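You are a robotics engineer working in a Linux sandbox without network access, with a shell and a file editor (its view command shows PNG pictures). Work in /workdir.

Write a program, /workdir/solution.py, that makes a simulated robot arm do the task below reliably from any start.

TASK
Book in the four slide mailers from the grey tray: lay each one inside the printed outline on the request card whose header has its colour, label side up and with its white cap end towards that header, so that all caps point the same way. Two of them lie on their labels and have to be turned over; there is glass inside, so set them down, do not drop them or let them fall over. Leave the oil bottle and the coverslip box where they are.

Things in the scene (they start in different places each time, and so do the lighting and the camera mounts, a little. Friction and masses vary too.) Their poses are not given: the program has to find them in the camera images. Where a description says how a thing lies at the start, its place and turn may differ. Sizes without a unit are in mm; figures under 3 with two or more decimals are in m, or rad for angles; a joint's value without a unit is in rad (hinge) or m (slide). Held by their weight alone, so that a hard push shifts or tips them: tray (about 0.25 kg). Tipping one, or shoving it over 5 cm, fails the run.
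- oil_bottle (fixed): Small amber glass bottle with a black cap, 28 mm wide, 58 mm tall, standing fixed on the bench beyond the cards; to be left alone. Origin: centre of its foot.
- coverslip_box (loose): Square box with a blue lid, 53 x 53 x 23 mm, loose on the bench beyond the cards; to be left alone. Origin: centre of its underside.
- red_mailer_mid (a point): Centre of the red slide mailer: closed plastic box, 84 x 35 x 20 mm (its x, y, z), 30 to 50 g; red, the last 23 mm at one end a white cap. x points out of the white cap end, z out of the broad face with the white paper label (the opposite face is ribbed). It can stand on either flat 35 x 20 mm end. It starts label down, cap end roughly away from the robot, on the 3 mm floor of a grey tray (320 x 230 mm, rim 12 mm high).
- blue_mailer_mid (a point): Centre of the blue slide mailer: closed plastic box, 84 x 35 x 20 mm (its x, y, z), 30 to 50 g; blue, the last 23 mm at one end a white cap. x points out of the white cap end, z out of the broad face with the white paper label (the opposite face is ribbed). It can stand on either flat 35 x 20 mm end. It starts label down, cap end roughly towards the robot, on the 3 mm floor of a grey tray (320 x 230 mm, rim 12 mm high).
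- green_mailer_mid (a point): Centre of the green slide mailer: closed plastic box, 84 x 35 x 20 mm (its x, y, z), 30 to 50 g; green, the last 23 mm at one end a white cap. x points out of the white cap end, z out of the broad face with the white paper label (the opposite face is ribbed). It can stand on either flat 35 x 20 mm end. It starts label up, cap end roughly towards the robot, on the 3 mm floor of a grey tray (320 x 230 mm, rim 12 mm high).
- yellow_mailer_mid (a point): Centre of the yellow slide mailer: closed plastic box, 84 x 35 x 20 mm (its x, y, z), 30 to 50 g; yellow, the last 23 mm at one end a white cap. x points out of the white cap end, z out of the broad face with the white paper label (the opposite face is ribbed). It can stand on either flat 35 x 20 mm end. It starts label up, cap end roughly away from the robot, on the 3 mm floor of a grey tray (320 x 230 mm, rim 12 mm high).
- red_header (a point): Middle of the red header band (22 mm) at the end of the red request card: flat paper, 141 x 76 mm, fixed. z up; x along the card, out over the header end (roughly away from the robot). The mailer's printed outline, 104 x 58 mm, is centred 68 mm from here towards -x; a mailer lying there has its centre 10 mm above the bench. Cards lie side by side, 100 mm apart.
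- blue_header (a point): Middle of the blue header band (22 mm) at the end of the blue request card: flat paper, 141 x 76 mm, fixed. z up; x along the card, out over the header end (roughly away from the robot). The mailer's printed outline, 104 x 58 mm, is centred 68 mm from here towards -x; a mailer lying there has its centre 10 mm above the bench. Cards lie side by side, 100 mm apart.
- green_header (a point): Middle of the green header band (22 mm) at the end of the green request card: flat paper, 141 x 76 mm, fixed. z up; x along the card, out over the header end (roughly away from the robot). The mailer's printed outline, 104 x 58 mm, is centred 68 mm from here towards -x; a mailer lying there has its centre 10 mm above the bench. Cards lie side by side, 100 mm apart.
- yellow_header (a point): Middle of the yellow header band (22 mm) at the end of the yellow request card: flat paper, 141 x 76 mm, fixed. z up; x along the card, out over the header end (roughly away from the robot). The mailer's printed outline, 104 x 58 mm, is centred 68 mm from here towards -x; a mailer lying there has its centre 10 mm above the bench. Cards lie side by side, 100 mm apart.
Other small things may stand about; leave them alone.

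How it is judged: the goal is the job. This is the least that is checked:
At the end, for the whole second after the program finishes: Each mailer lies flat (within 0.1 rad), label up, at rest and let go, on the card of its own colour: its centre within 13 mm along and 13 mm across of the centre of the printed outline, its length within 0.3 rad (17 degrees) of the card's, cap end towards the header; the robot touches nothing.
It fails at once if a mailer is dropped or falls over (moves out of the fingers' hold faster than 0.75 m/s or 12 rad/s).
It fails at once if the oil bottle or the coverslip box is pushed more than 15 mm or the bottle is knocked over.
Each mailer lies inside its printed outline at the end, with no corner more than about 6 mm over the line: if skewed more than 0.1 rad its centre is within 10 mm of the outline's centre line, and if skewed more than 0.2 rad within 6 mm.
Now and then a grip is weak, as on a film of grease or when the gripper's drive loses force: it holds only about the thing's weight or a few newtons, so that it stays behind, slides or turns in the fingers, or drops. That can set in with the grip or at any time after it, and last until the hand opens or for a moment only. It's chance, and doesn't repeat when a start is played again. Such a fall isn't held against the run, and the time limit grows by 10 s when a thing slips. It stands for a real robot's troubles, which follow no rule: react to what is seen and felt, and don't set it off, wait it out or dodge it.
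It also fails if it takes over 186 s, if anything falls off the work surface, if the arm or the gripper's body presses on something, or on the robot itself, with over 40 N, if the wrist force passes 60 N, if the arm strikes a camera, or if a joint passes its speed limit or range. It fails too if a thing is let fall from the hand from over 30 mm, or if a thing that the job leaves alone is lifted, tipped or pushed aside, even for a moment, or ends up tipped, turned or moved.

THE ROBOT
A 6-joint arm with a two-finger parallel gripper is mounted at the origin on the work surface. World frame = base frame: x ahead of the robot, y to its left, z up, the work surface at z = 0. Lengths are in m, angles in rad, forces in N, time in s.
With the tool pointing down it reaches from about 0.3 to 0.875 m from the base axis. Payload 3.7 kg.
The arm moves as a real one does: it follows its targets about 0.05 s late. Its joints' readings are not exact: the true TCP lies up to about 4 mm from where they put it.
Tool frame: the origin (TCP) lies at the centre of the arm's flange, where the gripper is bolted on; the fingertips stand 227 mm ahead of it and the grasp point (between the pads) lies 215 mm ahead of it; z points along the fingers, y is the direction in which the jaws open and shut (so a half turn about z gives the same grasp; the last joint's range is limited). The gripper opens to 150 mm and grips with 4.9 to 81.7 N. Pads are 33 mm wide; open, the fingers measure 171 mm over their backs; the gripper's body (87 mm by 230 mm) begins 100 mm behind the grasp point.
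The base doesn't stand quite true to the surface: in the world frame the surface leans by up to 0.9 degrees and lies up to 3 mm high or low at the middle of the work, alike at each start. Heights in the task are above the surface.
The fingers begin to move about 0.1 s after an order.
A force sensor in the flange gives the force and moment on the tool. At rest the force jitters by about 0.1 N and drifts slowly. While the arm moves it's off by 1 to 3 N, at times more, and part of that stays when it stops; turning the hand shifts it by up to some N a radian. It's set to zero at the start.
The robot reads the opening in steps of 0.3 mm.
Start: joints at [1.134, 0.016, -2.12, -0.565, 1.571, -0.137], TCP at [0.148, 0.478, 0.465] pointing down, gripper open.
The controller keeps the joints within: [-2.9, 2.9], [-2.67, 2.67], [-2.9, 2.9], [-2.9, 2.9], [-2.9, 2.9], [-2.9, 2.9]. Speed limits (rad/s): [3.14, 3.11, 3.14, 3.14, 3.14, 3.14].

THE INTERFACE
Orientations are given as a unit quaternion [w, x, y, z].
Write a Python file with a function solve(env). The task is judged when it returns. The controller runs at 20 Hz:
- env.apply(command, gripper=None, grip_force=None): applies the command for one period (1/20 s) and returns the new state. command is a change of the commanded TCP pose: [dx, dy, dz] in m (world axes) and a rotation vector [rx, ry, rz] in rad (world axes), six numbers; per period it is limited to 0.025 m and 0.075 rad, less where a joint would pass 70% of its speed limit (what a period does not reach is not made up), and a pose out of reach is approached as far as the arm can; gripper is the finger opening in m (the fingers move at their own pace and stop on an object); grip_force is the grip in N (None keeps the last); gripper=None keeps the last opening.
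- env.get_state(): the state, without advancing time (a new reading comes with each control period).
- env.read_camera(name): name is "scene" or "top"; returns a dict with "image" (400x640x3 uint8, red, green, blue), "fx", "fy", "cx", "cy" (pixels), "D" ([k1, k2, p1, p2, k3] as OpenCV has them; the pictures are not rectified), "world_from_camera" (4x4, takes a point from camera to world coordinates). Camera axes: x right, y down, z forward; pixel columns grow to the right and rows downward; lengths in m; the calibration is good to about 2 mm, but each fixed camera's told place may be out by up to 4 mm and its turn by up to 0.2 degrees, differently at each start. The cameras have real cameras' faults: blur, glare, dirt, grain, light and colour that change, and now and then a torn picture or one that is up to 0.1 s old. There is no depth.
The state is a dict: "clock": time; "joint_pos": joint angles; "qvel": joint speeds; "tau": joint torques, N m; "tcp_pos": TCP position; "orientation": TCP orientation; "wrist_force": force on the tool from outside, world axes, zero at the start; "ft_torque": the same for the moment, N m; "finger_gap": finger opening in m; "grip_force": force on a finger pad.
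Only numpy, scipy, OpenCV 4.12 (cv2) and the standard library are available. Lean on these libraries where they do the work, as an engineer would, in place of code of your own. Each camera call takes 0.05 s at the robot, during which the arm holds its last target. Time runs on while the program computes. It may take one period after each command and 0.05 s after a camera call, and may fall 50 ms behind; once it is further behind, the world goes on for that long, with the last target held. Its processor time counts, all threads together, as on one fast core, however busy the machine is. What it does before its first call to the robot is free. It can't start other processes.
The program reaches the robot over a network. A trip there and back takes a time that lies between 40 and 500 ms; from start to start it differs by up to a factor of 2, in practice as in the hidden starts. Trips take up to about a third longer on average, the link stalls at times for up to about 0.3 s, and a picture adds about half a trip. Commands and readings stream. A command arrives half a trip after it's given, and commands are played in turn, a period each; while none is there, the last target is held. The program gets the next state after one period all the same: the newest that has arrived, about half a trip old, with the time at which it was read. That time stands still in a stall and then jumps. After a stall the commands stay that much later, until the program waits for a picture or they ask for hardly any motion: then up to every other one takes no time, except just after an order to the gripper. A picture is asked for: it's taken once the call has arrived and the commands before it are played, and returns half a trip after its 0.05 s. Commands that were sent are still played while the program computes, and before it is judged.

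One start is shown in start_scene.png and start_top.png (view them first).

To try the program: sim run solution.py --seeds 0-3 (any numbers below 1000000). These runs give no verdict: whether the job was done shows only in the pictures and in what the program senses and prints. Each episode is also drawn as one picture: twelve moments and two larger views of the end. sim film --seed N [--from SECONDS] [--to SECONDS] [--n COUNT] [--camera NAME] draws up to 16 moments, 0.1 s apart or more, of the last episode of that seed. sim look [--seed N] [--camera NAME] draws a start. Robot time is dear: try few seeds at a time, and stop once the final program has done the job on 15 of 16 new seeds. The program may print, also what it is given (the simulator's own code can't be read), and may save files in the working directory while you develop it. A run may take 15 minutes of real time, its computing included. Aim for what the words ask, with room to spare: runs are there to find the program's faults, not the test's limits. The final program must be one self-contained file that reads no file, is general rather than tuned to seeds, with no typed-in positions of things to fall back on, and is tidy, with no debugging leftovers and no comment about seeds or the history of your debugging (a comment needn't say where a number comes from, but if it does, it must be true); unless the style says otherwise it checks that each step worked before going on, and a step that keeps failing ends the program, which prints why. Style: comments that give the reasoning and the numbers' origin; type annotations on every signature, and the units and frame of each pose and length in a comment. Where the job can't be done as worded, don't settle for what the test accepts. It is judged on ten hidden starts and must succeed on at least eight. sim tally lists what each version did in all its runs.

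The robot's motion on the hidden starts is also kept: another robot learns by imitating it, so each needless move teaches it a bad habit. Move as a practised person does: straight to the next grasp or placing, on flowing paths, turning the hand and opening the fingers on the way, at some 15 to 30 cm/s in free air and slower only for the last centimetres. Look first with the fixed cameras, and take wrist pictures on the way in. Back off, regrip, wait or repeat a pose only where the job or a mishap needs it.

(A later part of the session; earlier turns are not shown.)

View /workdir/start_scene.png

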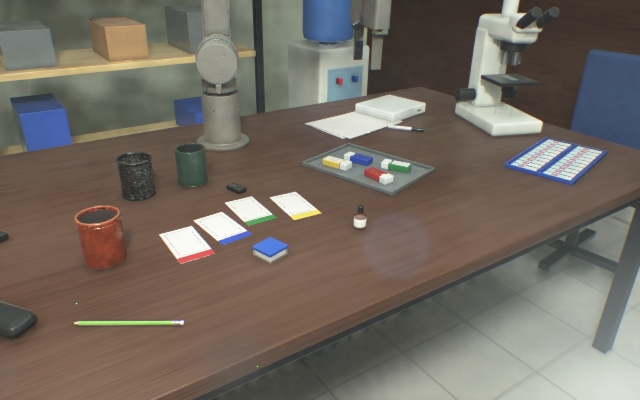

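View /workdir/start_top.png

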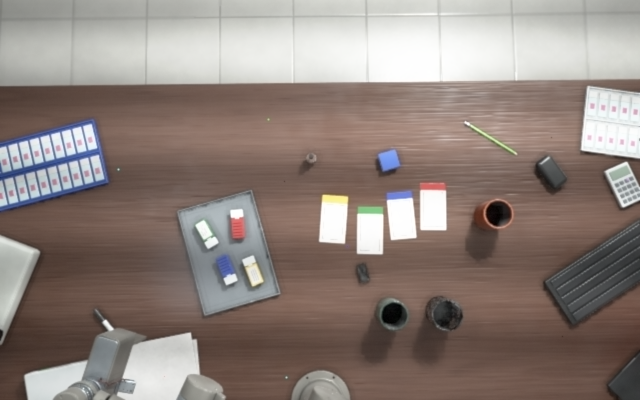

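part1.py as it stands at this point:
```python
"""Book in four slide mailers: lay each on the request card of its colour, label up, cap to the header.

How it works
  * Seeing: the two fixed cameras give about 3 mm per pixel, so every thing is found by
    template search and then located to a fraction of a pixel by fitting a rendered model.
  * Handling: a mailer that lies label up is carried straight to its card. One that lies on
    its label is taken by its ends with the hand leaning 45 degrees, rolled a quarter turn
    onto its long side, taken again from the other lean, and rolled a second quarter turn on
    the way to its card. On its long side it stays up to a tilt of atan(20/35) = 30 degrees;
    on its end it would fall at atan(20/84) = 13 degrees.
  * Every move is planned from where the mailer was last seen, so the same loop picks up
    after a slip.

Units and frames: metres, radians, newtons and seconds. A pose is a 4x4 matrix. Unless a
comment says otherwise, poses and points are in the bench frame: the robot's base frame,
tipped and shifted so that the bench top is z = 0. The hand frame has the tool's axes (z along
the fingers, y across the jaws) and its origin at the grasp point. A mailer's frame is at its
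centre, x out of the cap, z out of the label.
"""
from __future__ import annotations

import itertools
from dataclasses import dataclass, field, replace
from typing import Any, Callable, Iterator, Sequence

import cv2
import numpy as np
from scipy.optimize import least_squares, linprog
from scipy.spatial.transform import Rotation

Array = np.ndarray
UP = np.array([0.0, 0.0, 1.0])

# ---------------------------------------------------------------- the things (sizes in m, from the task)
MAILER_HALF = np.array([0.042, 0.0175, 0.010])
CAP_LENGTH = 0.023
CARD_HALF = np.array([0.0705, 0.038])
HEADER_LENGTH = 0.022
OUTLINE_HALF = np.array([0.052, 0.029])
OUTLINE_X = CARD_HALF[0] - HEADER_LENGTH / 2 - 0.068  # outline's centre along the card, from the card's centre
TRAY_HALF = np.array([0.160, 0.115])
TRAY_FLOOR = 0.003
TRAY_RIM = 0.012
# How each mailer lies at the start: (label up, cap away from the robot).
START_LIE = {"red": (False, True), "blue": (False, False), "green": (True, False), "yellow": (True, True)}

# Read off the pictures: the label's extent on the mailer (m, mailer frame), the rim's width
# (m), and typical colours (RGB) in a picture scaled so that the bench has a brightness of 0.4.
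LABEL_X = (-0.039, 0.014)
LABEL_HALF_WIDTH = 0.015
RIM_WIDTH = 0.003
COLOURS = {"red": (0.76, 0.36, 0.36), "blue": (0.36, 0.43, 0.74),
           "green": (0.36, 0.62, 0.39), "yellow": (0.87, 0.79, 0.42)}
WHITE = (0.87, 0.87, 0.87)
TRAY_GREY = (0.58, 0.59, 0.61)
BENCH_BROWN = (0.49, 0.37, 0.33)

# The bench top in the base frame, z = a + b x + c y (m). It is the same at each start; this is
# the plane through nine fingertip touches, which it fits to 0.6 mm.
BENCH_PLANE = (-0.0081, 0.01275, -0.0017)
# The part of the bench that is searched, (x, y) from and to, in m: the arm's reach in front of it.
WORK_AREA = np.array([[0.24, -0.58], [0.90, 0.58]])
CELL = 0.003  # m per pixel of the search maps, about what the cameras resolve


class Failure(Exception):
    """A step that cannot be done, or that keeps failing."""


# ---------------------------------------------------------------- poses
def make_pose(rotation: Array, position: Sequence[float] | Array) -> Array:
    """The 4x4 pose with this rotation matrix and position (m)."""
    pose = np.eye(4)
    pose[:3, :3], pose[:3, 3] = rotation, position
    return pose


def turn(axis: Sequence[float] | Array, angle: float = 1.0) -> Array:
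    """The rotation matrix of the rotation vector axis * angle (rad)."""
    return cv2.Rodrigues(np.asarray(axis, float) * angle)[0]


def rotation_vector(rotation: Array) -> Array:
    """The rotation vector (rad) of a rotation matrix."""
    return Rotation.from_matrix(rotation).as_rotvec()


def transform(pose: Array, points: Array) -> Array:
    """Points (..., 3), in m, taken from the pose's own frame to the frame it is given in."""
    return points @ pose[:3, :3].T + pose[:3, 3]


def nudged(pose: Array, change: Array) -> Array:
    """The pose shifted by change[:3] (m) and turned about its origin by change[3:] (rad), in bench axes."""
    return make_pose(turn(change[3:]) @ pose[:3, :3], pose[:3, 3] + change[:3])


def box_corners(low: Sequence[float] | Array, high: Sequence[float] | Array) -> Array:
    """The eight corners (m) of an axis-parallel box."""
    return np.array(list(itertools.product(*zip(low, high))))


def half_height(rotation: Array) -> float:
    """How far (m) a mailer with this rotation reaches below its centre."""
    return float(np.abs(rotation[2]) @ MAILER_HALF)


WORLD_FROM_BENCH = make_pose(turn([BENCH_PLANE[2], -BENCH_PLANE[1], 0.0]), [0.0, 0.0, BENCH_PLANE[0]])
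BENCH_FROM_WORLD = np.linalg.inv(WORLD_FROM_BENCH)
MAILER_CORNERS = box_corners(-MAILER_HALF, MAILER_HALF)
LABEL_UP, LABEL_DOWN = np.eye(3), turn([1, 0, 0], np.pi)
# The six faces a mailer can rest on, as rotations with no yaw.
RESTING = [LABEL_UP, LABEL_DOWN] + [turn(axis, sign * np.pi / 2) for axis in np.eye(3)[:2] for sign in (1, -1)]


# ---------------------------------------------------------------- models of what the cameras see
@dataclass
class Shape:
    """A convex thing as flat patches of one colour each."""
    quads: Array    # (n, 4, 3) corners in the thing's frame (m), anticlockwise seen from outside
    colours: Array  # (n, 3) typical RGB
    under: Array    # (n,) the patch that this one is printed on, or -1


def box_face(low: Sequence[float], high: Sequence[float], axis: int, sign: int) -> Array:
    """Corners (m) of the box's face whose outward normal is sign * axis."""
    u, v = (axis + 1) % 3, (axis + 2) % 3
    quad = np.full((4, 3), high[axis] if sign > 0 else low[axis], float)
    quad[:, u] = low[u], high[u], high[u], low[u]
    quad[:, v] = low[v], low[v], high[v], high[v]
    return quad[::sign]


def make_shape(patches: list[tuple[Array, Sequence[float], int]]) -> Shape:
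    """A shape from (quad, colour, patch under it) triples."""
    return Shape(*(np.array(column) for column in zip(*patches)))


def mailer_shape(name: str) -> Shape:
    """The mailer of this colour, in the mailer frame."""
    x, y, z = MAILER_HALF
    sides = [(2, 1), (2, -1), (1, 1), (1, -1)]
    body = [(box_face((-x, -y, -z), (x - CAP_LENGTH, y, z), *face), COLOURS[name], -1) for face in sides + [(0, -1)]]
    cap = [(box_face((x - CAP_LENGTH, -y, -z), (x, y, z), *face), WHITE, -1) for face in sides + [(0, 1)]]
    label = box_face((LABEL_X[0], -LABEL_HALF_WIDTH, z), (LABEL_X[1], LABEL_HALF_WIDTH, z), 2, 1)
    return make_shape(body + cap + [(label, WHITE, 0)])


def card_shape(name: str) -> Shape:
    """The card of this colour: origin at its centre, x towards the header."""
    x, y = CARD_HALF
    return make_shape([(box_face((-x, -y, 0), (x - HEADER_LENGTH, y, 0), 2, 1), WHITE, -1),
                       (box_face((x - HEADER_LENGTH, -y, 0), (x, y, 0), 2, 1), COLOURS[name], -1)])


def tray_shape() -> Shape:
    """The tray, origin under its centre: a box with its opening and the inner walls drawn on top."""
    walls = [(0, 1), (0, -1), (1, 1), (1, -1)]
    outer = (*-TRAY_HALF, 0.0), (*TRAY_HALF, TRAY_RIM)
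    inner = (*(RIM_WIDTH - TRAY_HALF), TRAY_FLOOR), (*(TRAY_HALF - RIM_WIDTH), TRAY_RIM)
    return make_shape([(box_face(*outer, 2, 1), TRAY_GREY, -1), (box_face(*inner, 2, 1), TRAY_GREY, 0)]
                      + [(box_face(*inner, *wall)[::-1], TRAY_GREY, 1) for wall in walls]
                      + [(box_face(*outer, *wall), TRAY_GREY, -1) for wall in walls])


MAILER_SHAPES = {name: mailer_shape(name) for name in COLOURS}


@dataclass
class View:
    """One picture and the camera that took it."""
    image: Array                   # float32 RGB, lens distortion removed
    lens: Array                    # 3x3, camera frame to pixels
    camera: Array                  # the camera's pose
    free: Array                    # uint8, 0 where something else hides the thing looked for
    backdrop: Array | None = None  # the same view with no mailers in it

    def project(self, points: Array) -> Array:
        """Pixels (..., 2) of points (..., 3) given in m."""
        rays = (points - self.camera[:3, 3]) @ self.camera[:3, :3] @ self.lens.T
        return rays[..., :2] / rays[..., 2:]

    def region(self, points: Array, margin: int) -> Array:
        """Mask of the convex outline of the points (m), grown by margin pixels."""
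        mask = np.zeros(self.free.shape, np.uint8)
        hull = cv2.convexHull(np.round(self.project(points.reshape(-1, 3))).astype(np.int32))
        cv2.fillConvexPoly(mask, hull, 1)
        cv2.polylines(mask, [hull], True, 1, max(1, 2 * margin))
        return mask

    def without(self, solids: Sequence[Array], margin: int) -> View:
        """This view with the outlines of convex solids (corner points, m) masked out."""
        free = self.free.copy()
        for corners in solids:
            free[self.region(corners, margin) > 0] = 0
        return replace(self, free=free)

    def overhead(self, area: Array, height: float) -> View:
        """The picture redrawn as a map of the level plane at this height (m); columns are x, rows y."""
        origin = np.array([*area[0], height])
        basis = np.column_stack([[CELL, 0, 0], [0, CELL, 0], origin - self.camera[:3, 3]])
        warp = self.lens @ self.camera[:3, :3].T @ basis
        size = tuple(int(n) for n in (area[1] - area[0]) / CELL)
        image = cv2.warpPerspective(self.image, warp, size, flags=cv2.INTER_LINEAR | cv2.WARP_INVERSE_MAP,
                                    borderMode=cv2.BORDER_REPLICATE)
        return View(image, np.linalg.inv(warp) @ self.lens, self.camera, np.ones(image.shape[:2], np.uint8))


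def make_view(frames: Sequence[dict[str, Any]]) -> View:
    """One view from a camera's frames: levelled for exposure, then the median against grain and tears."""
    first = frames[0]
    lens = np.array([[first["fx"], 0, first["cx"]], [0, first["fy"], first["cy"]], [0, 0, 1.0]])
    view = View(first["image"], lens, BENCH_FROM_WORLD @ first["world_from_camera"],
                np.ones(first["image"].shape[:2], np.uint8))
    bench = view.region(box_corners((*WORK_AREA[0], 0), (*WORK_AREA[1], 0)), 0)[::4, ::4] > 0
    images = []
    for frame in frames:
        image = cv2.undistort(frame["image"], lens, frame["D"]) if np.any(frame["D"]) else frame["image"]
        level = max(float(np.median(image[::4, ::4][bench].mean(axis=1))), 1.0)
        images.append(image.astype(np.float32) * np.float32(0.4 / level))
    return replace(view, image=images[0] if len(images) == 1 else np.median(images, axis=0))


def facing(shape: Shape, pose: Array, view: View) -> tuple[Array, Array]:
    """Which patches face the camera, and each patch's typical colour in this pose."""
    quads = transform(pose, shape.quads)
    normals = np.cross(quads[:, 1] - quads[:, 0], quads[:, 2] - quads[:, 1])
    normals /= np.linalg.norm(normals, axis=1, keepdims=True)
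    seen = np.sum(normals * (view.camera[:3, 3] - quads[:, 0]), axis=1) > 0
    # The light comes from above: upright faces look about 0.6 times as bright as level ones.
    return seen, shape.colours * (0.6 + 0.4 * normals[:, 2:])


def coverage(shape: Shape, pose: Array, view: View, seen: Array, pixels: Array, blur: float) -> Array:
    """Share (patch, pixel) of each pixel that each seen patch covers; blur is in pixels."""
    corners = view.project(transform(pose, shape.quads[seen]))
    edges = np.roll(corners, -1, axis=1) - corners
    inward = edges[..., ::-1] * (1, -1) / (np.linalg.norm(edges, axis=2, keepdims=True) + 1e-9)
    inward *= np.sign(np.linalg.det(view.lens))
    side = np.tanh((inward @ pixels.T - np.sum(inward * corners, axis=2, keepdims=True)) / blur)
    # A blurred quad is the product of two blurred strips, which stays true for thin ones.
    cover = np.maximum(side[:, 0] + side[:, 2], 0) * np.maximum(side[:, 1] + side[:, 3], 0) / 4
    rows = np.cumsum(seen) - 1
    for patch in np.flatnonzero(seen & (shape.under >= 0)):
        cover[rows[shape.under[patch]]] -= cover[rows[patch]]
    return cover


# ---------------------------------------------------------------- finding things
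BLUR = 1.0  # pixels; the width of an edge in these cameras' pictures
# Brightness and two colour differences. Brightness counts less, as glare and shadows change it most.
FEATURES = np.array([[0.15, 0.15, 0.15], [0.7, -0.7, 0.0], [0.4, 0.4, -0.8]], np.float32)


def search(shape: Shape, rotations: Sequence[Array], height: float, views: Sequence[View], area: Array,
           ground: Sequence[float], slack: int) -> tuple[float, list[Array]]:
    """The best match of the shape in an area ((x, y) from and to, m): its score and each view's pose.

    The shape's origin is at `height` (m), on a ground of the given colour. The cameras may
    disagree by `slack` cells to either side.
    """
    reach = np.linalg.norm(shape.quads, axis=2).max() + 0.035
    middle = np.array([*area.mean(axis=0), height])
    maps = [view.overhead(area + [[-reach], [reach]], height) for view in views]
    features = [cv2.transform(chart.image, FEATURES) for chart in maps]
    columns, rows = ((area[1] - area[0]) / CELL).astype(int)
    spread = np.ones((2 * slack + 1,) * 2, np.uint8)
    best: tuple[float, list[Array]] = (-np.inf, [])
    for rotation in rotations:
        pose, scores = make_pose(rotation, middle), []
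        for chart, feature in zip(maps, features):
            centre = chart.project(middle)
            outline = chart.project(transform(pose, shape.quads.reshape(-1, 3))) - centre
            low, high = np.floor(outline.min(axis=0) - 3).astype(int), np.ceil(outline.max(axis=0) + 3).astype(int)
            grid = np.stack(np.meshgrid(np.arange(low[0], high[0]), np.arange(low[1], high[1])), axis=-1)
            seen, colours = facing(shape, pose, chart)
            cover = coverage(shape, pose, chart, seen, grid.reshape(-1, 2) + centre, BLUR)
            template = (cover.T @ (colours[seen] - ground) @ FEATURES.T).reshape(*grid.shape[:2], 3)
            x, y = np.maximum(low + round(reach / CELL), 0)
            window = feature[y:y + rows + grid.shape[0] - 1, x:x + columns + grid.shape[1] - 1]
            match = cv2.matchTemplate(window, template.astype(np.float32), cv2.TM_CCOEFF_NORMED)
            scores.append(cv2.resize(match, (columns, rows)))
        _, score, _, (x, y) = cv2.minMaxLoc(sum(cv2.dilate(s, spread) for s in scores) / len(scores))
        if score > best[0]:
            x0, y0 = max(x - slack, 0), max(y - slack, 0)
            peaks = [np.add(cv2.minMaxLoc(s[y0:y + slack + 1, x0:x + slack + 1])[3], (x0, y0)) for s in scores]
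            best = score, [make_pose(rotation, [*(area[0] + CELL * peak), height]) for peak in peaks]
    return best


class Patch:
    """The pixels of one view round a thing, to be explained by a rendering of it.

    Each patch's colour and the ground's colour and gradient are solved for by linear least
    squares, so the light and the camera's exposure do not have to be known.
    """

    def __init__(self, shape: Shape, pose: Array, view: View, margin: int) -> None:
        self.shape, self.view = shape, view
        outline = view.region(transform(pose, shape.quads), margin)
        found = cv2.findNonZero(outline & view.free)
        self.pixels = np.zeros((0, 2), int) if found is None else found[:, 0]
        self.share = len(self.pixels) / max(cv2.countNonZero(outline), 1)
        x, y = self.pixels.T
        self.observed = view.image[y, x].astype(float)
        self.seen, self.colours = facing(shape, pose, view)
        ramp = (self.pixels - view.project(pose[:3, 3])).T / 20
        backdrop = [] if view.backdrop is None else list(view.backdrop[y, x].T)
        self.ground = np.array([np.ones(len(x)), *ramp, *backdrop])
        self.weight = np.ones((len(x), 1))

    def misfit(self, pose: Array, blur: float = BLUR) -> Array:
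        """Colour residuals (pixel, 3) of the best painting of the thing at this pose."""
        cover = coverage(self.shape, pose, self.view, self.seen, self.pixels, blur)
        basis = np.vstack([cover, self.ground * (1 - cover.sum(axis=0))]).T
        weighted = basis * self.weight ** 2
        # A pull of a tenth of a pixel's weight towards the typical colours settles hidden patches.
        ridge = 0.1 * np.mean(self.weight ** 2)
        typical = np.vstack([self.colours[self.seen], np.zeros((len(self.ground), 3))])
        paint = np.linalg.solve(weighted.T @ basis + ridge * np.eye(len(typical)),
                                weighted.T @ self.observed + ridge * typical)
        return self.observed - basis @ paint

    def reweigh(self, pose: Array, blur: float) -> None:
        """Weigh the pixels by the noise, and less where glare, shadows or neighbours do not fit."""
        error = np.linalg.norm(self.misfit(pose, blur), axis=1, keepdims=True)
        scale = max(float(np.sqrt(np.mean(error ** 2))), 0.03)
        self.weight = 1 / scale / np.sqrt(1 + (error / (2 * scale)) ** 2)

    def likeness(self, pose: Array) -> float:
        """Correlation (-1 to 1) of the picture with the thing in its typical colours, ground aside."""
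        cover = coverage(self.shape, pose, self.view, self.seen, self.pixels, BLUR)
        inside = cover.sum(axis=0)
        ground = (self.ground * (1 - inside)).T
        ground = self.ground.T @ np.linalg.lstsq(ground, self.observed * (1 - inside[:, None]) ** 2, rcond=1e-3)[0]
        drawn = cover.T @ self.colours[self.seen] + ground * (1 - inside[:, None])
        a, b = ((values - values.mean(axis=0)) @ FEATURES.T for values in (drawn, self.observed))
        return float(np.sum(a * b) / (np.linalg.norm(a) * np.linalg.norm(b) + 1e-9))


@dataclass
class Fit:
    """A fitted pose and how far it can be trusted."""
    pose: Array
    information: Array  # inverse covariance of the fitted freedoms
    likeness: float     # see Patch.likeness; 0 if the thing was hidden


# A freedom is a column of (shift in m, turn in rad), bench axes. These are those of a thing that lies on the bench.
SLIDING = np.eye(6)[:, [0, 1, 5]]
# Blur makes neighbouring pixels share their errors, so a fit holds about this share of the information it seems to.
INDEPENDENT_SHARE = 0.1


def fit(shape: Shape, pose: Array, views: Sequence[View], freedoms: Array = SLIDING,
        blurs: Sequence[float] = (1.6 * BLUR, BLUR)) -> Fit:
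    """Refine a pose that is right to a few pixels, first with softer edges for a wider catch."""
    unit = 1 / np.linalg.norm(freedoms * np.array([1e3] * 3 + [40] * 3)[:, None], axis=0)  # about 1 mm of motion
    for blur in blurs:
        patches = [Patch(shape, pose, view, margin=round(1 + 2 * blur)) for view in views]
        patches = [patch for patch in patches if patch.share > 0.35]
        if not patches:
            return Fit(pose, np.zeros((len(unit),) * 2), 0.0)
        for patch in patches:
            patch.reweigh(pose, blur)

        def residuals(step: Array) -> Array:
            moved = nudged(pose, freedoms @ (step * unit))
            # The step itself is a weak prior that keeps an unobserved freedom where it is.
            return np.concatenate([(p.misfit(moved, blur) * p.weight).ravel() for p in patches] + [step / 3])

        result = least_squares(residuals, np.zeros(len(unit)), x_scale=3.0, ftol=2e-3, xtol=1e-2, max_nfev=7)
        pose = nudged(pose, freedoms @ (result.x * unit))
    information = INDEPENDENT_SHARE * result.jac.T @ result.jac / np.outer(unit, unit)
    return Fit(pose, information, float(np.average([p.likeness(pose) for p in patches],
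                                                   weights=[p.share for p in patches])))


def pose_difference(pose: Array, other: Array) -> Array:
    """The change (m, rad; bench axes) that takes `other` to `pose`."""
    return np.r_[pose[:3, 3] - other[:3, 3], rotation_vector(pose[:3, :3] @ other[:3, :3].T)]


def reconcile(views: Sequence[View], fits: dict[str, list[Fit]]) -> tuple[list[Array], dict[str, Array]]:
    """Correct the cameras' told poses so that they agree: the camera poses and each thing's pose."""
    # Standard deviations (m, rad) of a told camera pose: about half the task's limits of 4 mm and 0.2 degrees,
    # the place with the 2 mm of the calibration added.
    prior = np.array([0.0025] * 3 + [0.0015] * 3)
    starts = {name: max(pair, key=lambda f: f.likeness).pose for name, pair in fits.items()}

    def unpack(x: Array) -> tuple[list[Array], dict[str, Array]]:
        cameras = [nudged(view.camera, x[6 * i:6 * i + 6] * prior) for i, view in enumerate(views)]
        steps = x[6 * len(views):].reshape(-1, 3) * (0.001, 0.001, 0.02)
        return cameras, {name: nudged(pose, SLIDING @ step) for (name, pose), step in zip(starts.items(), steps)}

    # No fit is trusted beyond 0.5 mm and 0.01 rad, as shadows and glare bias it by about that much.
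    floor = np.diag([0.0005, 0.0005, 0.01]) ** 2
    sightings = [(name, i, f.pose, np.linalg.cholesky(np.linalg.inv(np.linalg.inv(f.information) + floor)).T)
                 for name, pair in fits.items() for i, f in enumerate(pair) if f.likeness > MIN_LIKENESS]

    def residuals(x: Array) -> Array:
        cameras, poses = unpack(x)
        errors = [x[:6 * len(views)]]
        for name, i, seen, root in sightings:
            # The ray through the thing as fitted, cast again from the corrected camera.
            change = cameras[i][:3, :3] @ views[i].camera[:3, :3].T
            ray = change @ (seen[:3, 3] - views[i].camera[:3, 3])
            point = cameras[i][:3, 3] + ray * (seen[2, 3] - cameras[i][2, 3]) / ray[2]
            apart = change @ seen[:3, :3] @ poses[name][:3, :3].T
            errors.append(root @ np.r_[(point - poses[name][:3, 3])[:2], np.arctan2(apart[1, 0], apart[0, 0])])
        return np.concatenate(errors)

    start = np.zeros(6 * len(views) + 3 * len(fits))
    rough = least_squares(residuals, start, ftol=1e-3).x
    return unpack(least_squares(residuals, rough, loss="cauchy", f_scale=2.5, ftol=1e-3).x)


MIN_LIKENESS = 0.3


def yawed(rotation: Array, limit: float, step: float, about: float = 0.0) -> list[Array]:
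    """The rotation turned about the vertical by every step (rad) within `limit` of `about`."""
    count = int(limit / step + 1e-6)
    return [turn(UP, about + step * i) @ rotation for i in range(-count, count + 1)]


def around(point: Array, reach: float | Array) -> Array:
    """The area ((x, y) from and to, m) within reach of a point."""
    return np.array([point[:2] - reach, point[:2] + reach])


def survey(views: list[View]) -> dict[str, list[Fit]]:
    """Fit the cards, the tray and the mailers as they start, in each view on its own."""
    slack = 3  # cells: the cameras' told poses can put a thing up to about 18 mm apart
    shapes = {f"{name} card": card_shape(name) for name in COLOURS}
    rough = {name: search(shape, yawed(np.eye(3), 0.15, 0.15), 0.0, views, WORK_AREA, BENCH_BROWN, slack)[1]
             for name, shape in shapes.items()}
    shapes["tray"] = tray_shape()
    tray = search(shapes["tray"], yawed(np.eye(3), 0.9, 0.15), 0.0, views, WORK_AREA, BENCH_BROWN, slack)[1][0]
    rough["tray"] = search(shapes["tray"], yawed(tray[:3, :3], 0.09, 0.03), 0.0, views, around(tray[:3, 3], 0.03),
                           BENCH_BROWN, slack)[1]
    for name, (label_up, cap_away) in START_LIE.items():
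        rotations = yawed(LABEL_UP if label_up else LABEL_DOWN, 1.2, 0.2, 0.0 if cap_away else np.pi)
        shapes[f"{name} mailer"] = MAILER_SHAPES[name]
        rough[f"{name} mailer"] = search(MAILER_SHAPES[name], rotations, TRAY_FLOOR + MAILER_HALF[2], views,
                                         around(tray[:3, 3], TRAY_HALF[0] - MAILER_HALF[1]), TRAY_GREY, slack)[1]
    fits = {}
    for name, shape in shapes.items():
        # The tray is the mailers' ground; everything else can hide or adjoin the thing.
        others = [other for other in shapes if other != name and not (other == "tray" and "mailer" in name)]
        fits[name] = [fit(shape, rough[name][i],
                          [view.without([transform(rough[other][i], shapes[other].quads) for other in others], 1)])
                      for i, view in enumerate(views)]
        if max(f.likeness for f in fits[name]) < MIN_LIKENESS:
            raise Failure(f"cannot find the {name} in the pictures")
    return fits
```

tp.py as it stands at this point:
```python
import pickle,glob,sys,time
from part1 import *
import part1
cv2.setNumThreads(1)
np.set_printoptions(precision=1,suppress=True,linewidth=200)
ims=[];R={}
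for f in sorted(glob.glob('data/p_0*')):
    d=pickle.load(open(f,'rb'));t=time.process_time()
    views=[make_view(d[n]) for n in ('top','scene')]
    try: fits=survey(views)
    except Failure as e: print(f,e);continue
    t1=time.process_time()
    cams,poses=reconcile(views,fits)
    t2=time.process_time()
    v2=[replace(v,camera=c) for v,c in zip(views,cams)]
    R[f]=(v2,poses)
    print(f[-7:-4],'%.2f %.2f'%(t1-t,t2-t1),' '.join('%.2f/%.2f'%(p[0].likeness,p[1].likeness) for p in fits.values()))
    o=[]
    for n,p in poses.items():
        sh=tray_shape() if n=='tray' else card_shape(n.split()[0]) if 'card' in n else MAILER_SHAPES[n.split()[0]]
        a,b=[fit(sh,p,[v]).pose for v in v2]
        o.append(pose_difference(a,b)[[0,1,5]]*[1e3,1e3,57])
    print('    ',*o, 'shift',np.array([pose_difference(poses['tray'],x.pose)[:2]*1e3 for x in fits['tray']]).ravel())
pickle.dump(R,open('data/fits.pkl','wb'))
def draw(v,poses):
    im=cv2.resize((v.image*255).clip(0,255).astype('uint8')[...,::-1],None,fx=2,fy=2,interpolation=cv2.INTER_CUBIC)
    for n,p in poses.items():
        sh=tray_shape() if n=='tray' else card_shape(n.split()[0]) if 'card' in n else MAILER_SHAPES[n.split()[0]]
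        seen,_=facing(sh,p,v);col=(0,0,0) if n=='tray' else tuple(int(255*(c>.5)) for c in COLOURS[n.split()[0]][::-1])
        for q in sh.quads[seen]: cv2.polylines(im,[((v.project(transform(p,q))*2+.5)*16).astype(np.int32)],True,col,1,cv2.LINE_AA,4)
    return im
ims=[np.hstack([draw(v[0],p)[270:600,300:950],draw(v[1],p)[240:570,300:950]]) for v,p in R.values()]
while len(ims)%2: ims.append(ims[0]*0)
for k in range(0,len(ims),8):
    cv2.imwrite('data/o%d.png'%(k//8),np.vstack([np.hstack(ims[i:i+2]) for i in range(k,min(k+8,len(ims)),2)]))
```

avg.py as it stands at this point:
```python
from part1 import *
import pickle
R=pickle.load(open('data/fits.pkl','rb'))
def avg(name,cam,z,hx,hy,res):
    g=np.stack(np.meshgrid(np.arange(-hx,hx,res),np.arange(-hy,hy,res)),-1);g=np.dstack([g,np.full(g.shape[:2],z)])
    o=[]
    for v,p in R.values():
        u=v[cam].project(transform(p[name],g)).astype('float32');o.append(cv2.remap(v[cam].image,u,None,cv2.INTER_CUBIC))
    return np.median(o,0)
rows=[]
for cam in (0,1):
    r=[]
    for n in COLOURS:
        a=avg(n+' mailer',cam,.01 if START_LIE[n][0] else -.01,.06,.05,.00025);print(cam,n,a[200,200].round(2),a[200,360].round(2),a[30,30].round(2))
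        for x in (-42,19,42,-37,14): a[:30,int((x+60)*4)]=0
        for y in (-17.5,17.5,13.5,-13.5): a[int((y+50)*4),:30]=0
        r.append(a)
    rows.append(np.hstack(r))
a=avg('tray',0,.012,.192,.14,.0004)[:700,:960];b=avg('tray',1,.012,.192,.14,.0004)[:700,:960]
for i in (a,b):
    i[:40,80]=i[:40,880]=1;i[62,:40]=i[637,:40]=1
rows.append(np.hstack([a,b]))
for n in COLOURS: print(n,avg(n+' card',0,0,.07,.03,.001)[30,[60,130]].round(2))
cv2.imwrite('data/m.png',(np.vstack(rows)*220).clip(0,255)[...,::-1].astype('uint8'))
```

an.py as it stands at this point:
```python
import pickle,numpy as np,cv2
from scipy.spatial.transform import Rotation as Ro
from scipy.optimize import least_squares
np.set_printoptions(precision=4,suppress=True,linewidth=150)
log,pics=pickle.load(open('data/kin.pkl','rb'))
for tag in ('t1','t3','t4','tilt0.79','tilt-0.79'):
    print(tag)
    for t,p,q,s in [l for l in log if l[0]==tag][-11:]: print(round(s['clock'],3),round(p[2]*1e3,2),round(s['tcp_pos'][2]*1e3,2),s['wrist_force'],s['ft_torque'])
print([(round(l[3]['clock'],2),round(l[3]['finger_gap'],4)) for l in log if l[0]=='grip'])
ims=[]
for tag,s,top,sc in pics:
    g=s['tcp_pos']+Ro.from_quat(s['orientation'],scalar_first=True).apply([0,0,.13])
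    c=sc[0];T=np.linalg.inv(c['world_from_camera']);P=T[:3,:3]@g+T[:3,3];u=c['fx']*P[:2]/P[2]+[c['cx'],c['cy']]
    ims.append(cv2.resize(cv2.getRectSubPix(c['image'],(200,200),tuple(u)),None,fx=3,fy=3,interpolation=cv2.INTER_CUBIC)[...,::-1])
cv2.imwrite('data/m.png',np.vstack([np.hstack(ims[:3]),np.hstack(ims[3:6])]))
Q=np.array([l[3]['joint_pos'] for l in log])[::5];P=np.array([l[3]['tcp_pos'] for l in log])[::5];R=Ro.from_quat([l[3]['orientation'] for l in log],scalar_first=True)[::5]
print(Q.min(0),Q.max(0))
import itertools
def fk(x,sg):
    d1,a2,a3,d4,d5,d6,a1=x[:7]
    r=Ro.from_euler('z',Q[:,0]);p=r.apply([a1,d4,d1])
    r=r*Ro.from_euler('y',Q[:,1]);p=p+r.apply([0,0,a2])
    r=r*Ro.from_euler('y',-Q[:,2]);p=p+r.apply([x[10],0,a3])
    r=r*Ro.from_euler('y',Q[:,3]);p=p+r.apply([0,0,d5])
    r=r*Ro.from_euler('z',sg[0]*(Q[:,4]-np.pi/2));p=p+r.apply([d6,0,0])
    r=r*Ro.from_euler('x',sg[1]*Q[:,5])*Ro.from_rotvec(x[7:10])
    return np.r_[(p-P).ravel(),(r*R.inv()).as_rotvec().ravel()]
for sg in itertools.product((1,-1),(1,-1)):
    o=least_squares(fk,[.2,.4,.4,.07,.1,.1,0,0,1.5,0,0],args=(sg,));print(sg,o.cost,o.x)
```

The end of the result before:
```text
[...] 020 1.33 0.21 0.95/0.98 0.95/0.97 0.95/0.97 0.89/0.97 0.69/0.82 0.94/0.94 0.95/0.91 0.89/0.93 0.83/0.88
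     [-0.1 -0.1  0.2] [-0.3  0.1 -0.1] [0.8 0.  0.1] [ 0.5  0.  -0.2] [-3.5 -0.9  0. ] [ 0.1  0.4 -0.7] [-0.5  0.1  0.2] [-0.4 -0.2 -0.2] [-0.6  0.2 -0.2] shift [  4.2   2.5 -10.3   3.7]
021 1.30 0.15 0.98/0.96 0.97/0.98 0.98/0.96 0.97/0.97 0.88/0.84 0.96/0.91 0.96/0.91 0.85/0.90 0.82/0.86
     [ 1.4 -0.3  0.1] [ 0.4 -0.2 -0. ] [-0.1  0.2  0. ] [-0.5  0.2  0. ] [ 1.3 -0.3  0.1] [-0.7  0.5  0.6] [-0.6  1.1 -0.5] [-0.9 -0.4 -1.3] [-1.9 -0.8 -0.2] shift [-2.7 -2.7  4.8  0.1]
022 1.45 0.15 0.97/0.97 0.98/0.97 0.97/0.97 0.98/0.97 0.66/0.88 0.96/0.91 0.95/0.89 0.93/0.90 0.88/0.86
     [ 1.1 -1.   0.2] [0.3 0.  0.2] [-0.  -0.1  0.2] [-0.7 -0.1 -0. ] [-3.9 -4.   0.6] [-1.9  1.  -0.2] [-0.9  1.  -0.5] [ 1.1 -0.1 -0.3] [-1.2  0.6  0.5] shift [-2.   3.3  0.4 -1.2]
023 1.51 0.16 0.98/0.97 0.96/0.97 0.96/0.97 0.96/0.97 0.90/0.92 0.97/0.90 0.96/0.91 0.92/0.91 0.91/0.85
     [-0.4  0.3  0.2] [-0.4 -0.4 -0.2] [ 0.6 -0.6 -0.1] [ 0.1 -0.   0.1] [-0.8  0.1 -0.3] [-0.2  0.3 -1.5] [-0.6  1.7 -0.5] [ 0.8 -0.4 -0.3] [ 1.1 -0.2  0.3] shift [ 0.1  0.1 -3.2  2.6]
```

```bash
cd /workdir; python3 - <<'E'
s=open('part1.py').read()
def rep(a,b):
    global s
    assert a in s,a
    s=s.replace(a,b)
rep('''            scores.append(cv2.resize(match, (columns, rows)))''','''            # The fourth power lets one clear view outvote one that glare has washed out.
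            scores.append(np.maximum(cv2.resize(match, (columns, rows)), 0) ** 4)''')
s+='''

def clutter(views: Sequence[View], known: Sequence[Array]) -> Array:
    """Points (m) on top of whatever else stands on the bench: the space that is not bare in either view.

    `known` holds the corner points of things accounted for. Two views can only overstate a height.
    """
    step, tallest = 0.008, 0.12
    (x0, y0), (x1, y1) = WORK_AREA + [[-0.1], [0.1]]
    grid = np.stack(np.meshgrid(np.arange(x0, x1, step), np.arange(y0, y1, step), np.arange(0.004, tallest, step),
                                indexing="ij"), axis=-1)
    solid = np.ones(grid.shape[:3], bool)
    for view in views:
        image = cv2.GaussianBlur(view.image, (0, 0), 1.0)
        small = cv2.resize(np.clip(image * 200, 0, 255).astype(np.uint8), None, fx=0.25, fy=0.25)
        bare = cv2.resize(cv2.medianBlur(small, 25), image.shape[1::-1]) / 200
        change = np.log((image + 0.05) / (bare + 0.05))
        # A shadow keeps the bench's hue and more than half of its brightness.
        busy = ((np.abs(change.mean(axis=2)) > 0.45) | (np.ptp(change, axis=2) > 0.17)).astype(np.uint8)
        busy = cv2.morphologyEx(busy, cv2.MORPH_CLOSE, np.ones((7, 7), np.uint8))
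        if view is views[0]:
            busy &= view.without(known, 3).free
        DEBUG.append(busy)
        pixels = view.project(grid).reshape(len(grid), -1, 2).astype(np.float32)
        solid &= cv2.remap(busy, pixels, None, cv2.INTER_NEAREST).reshape(solid.shape) > 0
    # Things stand on the bench, so a column counts only up to its first gap.
    heights = np.cumprod(solid, axis=2).sum(axis=2) * step
    heights = cv2.morphologyEx(heights, cv2.MORPH_OPEN, np.ones((2, 2), np.uint8))
    DEBUG.append(heights)
    return np.column_stack([grid[heights > 0][:, 0, :2], heights[heights > 0]])
DEBUG=[]
'''
open('part1.py','w').write(s)
E
export OMP_NUM_THREADS=1 OPENBLAS_NUM_THREADS=1; python3 tp.py | grep -A1 -e ^011 -e cannot
cat > th.py <<'E'
from part1 import *
import pickle,time
R=pickle.load(open('data/fits.pkl','rb'));ims=[]
for v,p in R.values():
    DEBUG.clear();t=time.time()
    pts=clutter(v,[transform(q,(tray_shape() if n=='tray' else card_shape('red')).quads) for n,q in p.items() if 'mailer' not in n])
    h=cv2.applyColorMap((DEBUG[2][::-1,::-1]/.12*255).astype('uint8'),cv2.COLORMAP_TURBO)
    ims.append(np.hstack([cv2.resize(h,(300,190),interpolation=0)]+[cv2.cvtColor(cv2.resize(d*255,(304,190)),8) for d in DEBUG[1:2]]))
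print(time.time()-t,len(pts))
cv2.imwrite('data/m.png',np.vstack([np.hstack(ims[i:i+3]) for i in range(0,24,3)]))
E
python3 th.py
```

View /workdir/data/m.png

```text
011 1.49 0.22 0.17/0.98 0.33/0.97 0.32/0.97 0.39/0.95 0.55/0.84 0.91/0.89 0.88/0.92 0.89/0.92 0.69/0.89
     [-0.6  0.1  0. ] [-1.3 -0.2 -0.8] [-1.3  1.8  1.6] [1.6 4.7 3.7] [ 3.1 -3.9 -0.6] [-1.7  0.3  0.4] [-1.4  3.2  3.7] [1.4 0.3 0.5] [-0.9  0.5 -0.7] shift [-10.1   0.6  -4.8   2.7]
0.09782242774963379 677
```

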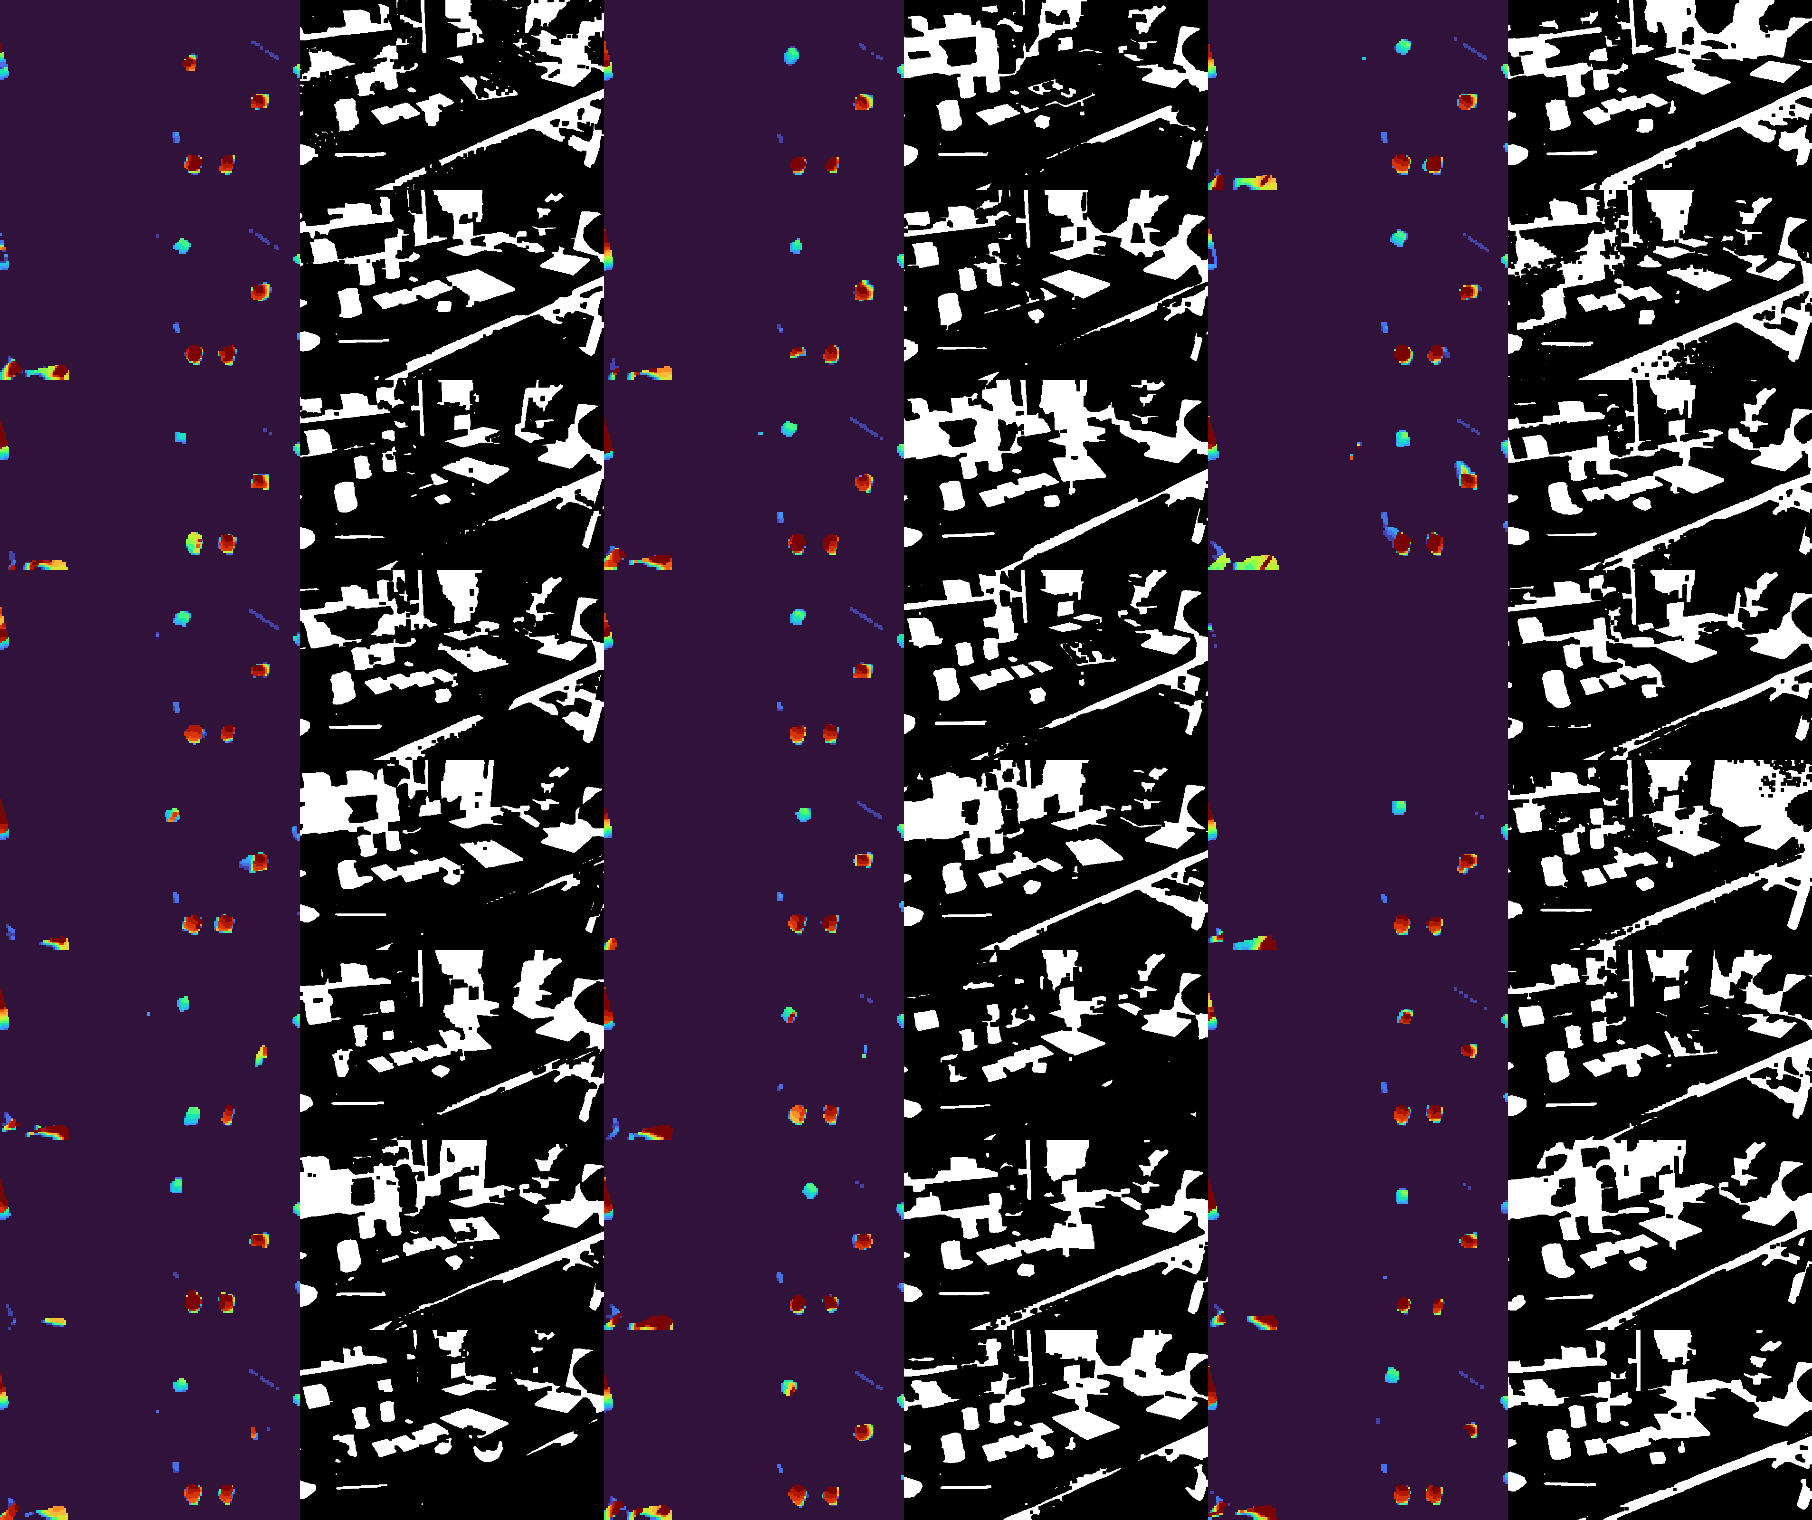

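```bash
cd /workdir; python3 - <<'E'
import pickle,numpy as np
from scipy.spatial.transform import Rotation as Ro
np.set_printoptions(precision=2,suppress=True,linewidth=150)
log,pics=pickle.load(open('data/kin.pkl','rb'))
for i,(t,p,q,s) in enumerate(log):
    if i>3 and np.allclose(p,log[i-4][1]) and (i+1==len(log) or not np.allclose(p,log[i+1][1])) and t=='' : print(round(s['clock'],2),p,(s['tcp_pos']-p)*1e3,(Ro.from_quat(s['orientation'],scalar_first=True)*Ro.from_quat(q).inv()).as_rotvec()*1e3,s['wrist_force'])
for t,p,q,s in log[:6]: print(s['clock'],(s['tcp_pos']-p)*1e3)
from scipy.optimize import least_squares
exec(open('an.py').read().split("Q=np.array")[0].split("for tag")[0]);src=open('an.py').read();exec("Q=np.array"+src.split("Q=np.array")[1].split("for sg")[0])
o=least_squares(fk,[.2,.4,.4,.07,.1,.1,0,0,1.5,0,0],args=((1,1),));print(list(o.x.round(6)))
E
```

```text
0.23 [0.15 0.48 0.46] [-0.02 -0.04  0.08] [ 0.15 -0.06 -0.02] [ 0.01 -0.08 -0.07]
5.13 [ 0.65 -0.    0.46] [0.11 0.15 0.57] [ 1.6  -0.18 -0.03] [-3.27  0.6  -0.66]
14.36 [ 0.78 -0.25  0.47] [0.09 0.24 0.59] [-0.91 -1.21  0.04] [  5.75 -10.45  -0.22]
18.11 [ 0.4  -0.3   0.24] [-0.04  0.08 -0.05] [ 0.65 -0.71 -0.3 ] [ 6.54 -6.59  0.48]
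24.36 [ 0.62 -0.4   0.24] [ 0.04  0.22 -0.06] [ 0.26 -0.88  0.04] [ 6.61 -6.85  0.37]
31.36 [0.4  0.   0.24] [0.1  0.31 1.13] [0.05 0.52 0.32] [ 5.88 -6.47 -0.19]
39.26 [0.76 0.3  0.24] [ 0.02  0.15 -0.07] [-0.44 -0.84 -0.14] [ 5.67 -5.66  0.32]
46.31 [0.3  0.4  0.24] [-0.09  0.22 -0.07] [-1.08 -0.63  0.26] [ 5.8  -6.88 -0.32]
54.16 [0.6  0.07 0.3 ] [-0.03  0.07  0.32] [ 1.52  0.34 -0.19] [-3.27  0.46  0.16]
55.41 [0.6  0.07 0.24] [ 0.03  0.09 -0.02] [ 1.59  0.73 -0.16] [-2.39  0.67 -0.1 ]
61.51 [ 0.6  -0.08  0.18] [-0.04  0.2  -0.05] [ 1.86  0.8  -0.14] [-2.77 -1.22  6.03]
65.16 [ 0.6  -0.08  0.24] [0.22 0.13 0.33] [ 1.32 -0.23 -0.07] [-2.73 -1.71  5.24]
67.58 [ 0.6  -0.03  0.22] [-0.01  0.17 -0.03] [ 1.72  0.75 -0.12] [-2.69 -0.34  4.49]
75.08 [0.6  0.22 0.18] [-0.17  0.17 -0.45] [0.89 1.5  0.27] [-2.74 -1.94 -5.65]
78.42 [0.6  0.22 0.24] [0.32 0.22 0.8 ] [ 2.25 -0.91 -0.11] [-2.5  -1.86 -5.58]
0.0333 [-0.   -0.01  0.04]
0.0833 [-0.01 -0.02  0.05]
0.1333 [-0.02 -0.03  0.07]
0.1833 [-0.02 -0.03  0.08]
0.2333 [-0.02 -0.04  0.08]
0.7333 [-0.23  0.17  0.08]
[-0.7804 -0.1152 -2.7105 -1.8721  0.8302 -1.9893] [ 1.1342  1.022  -1.0158 -0.196   2.3136  0.7908]
[np.float64(0.27463), np.float64(0.41561), np.float64(0.32682), np.float64(0.06821), np.float64(0.2126), np.float64(0.04986), np.float64(-0.0), np.float64(2.221441), np.float64(-0.0), np.float64(2.221441), np.float64(-0.0)]
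```

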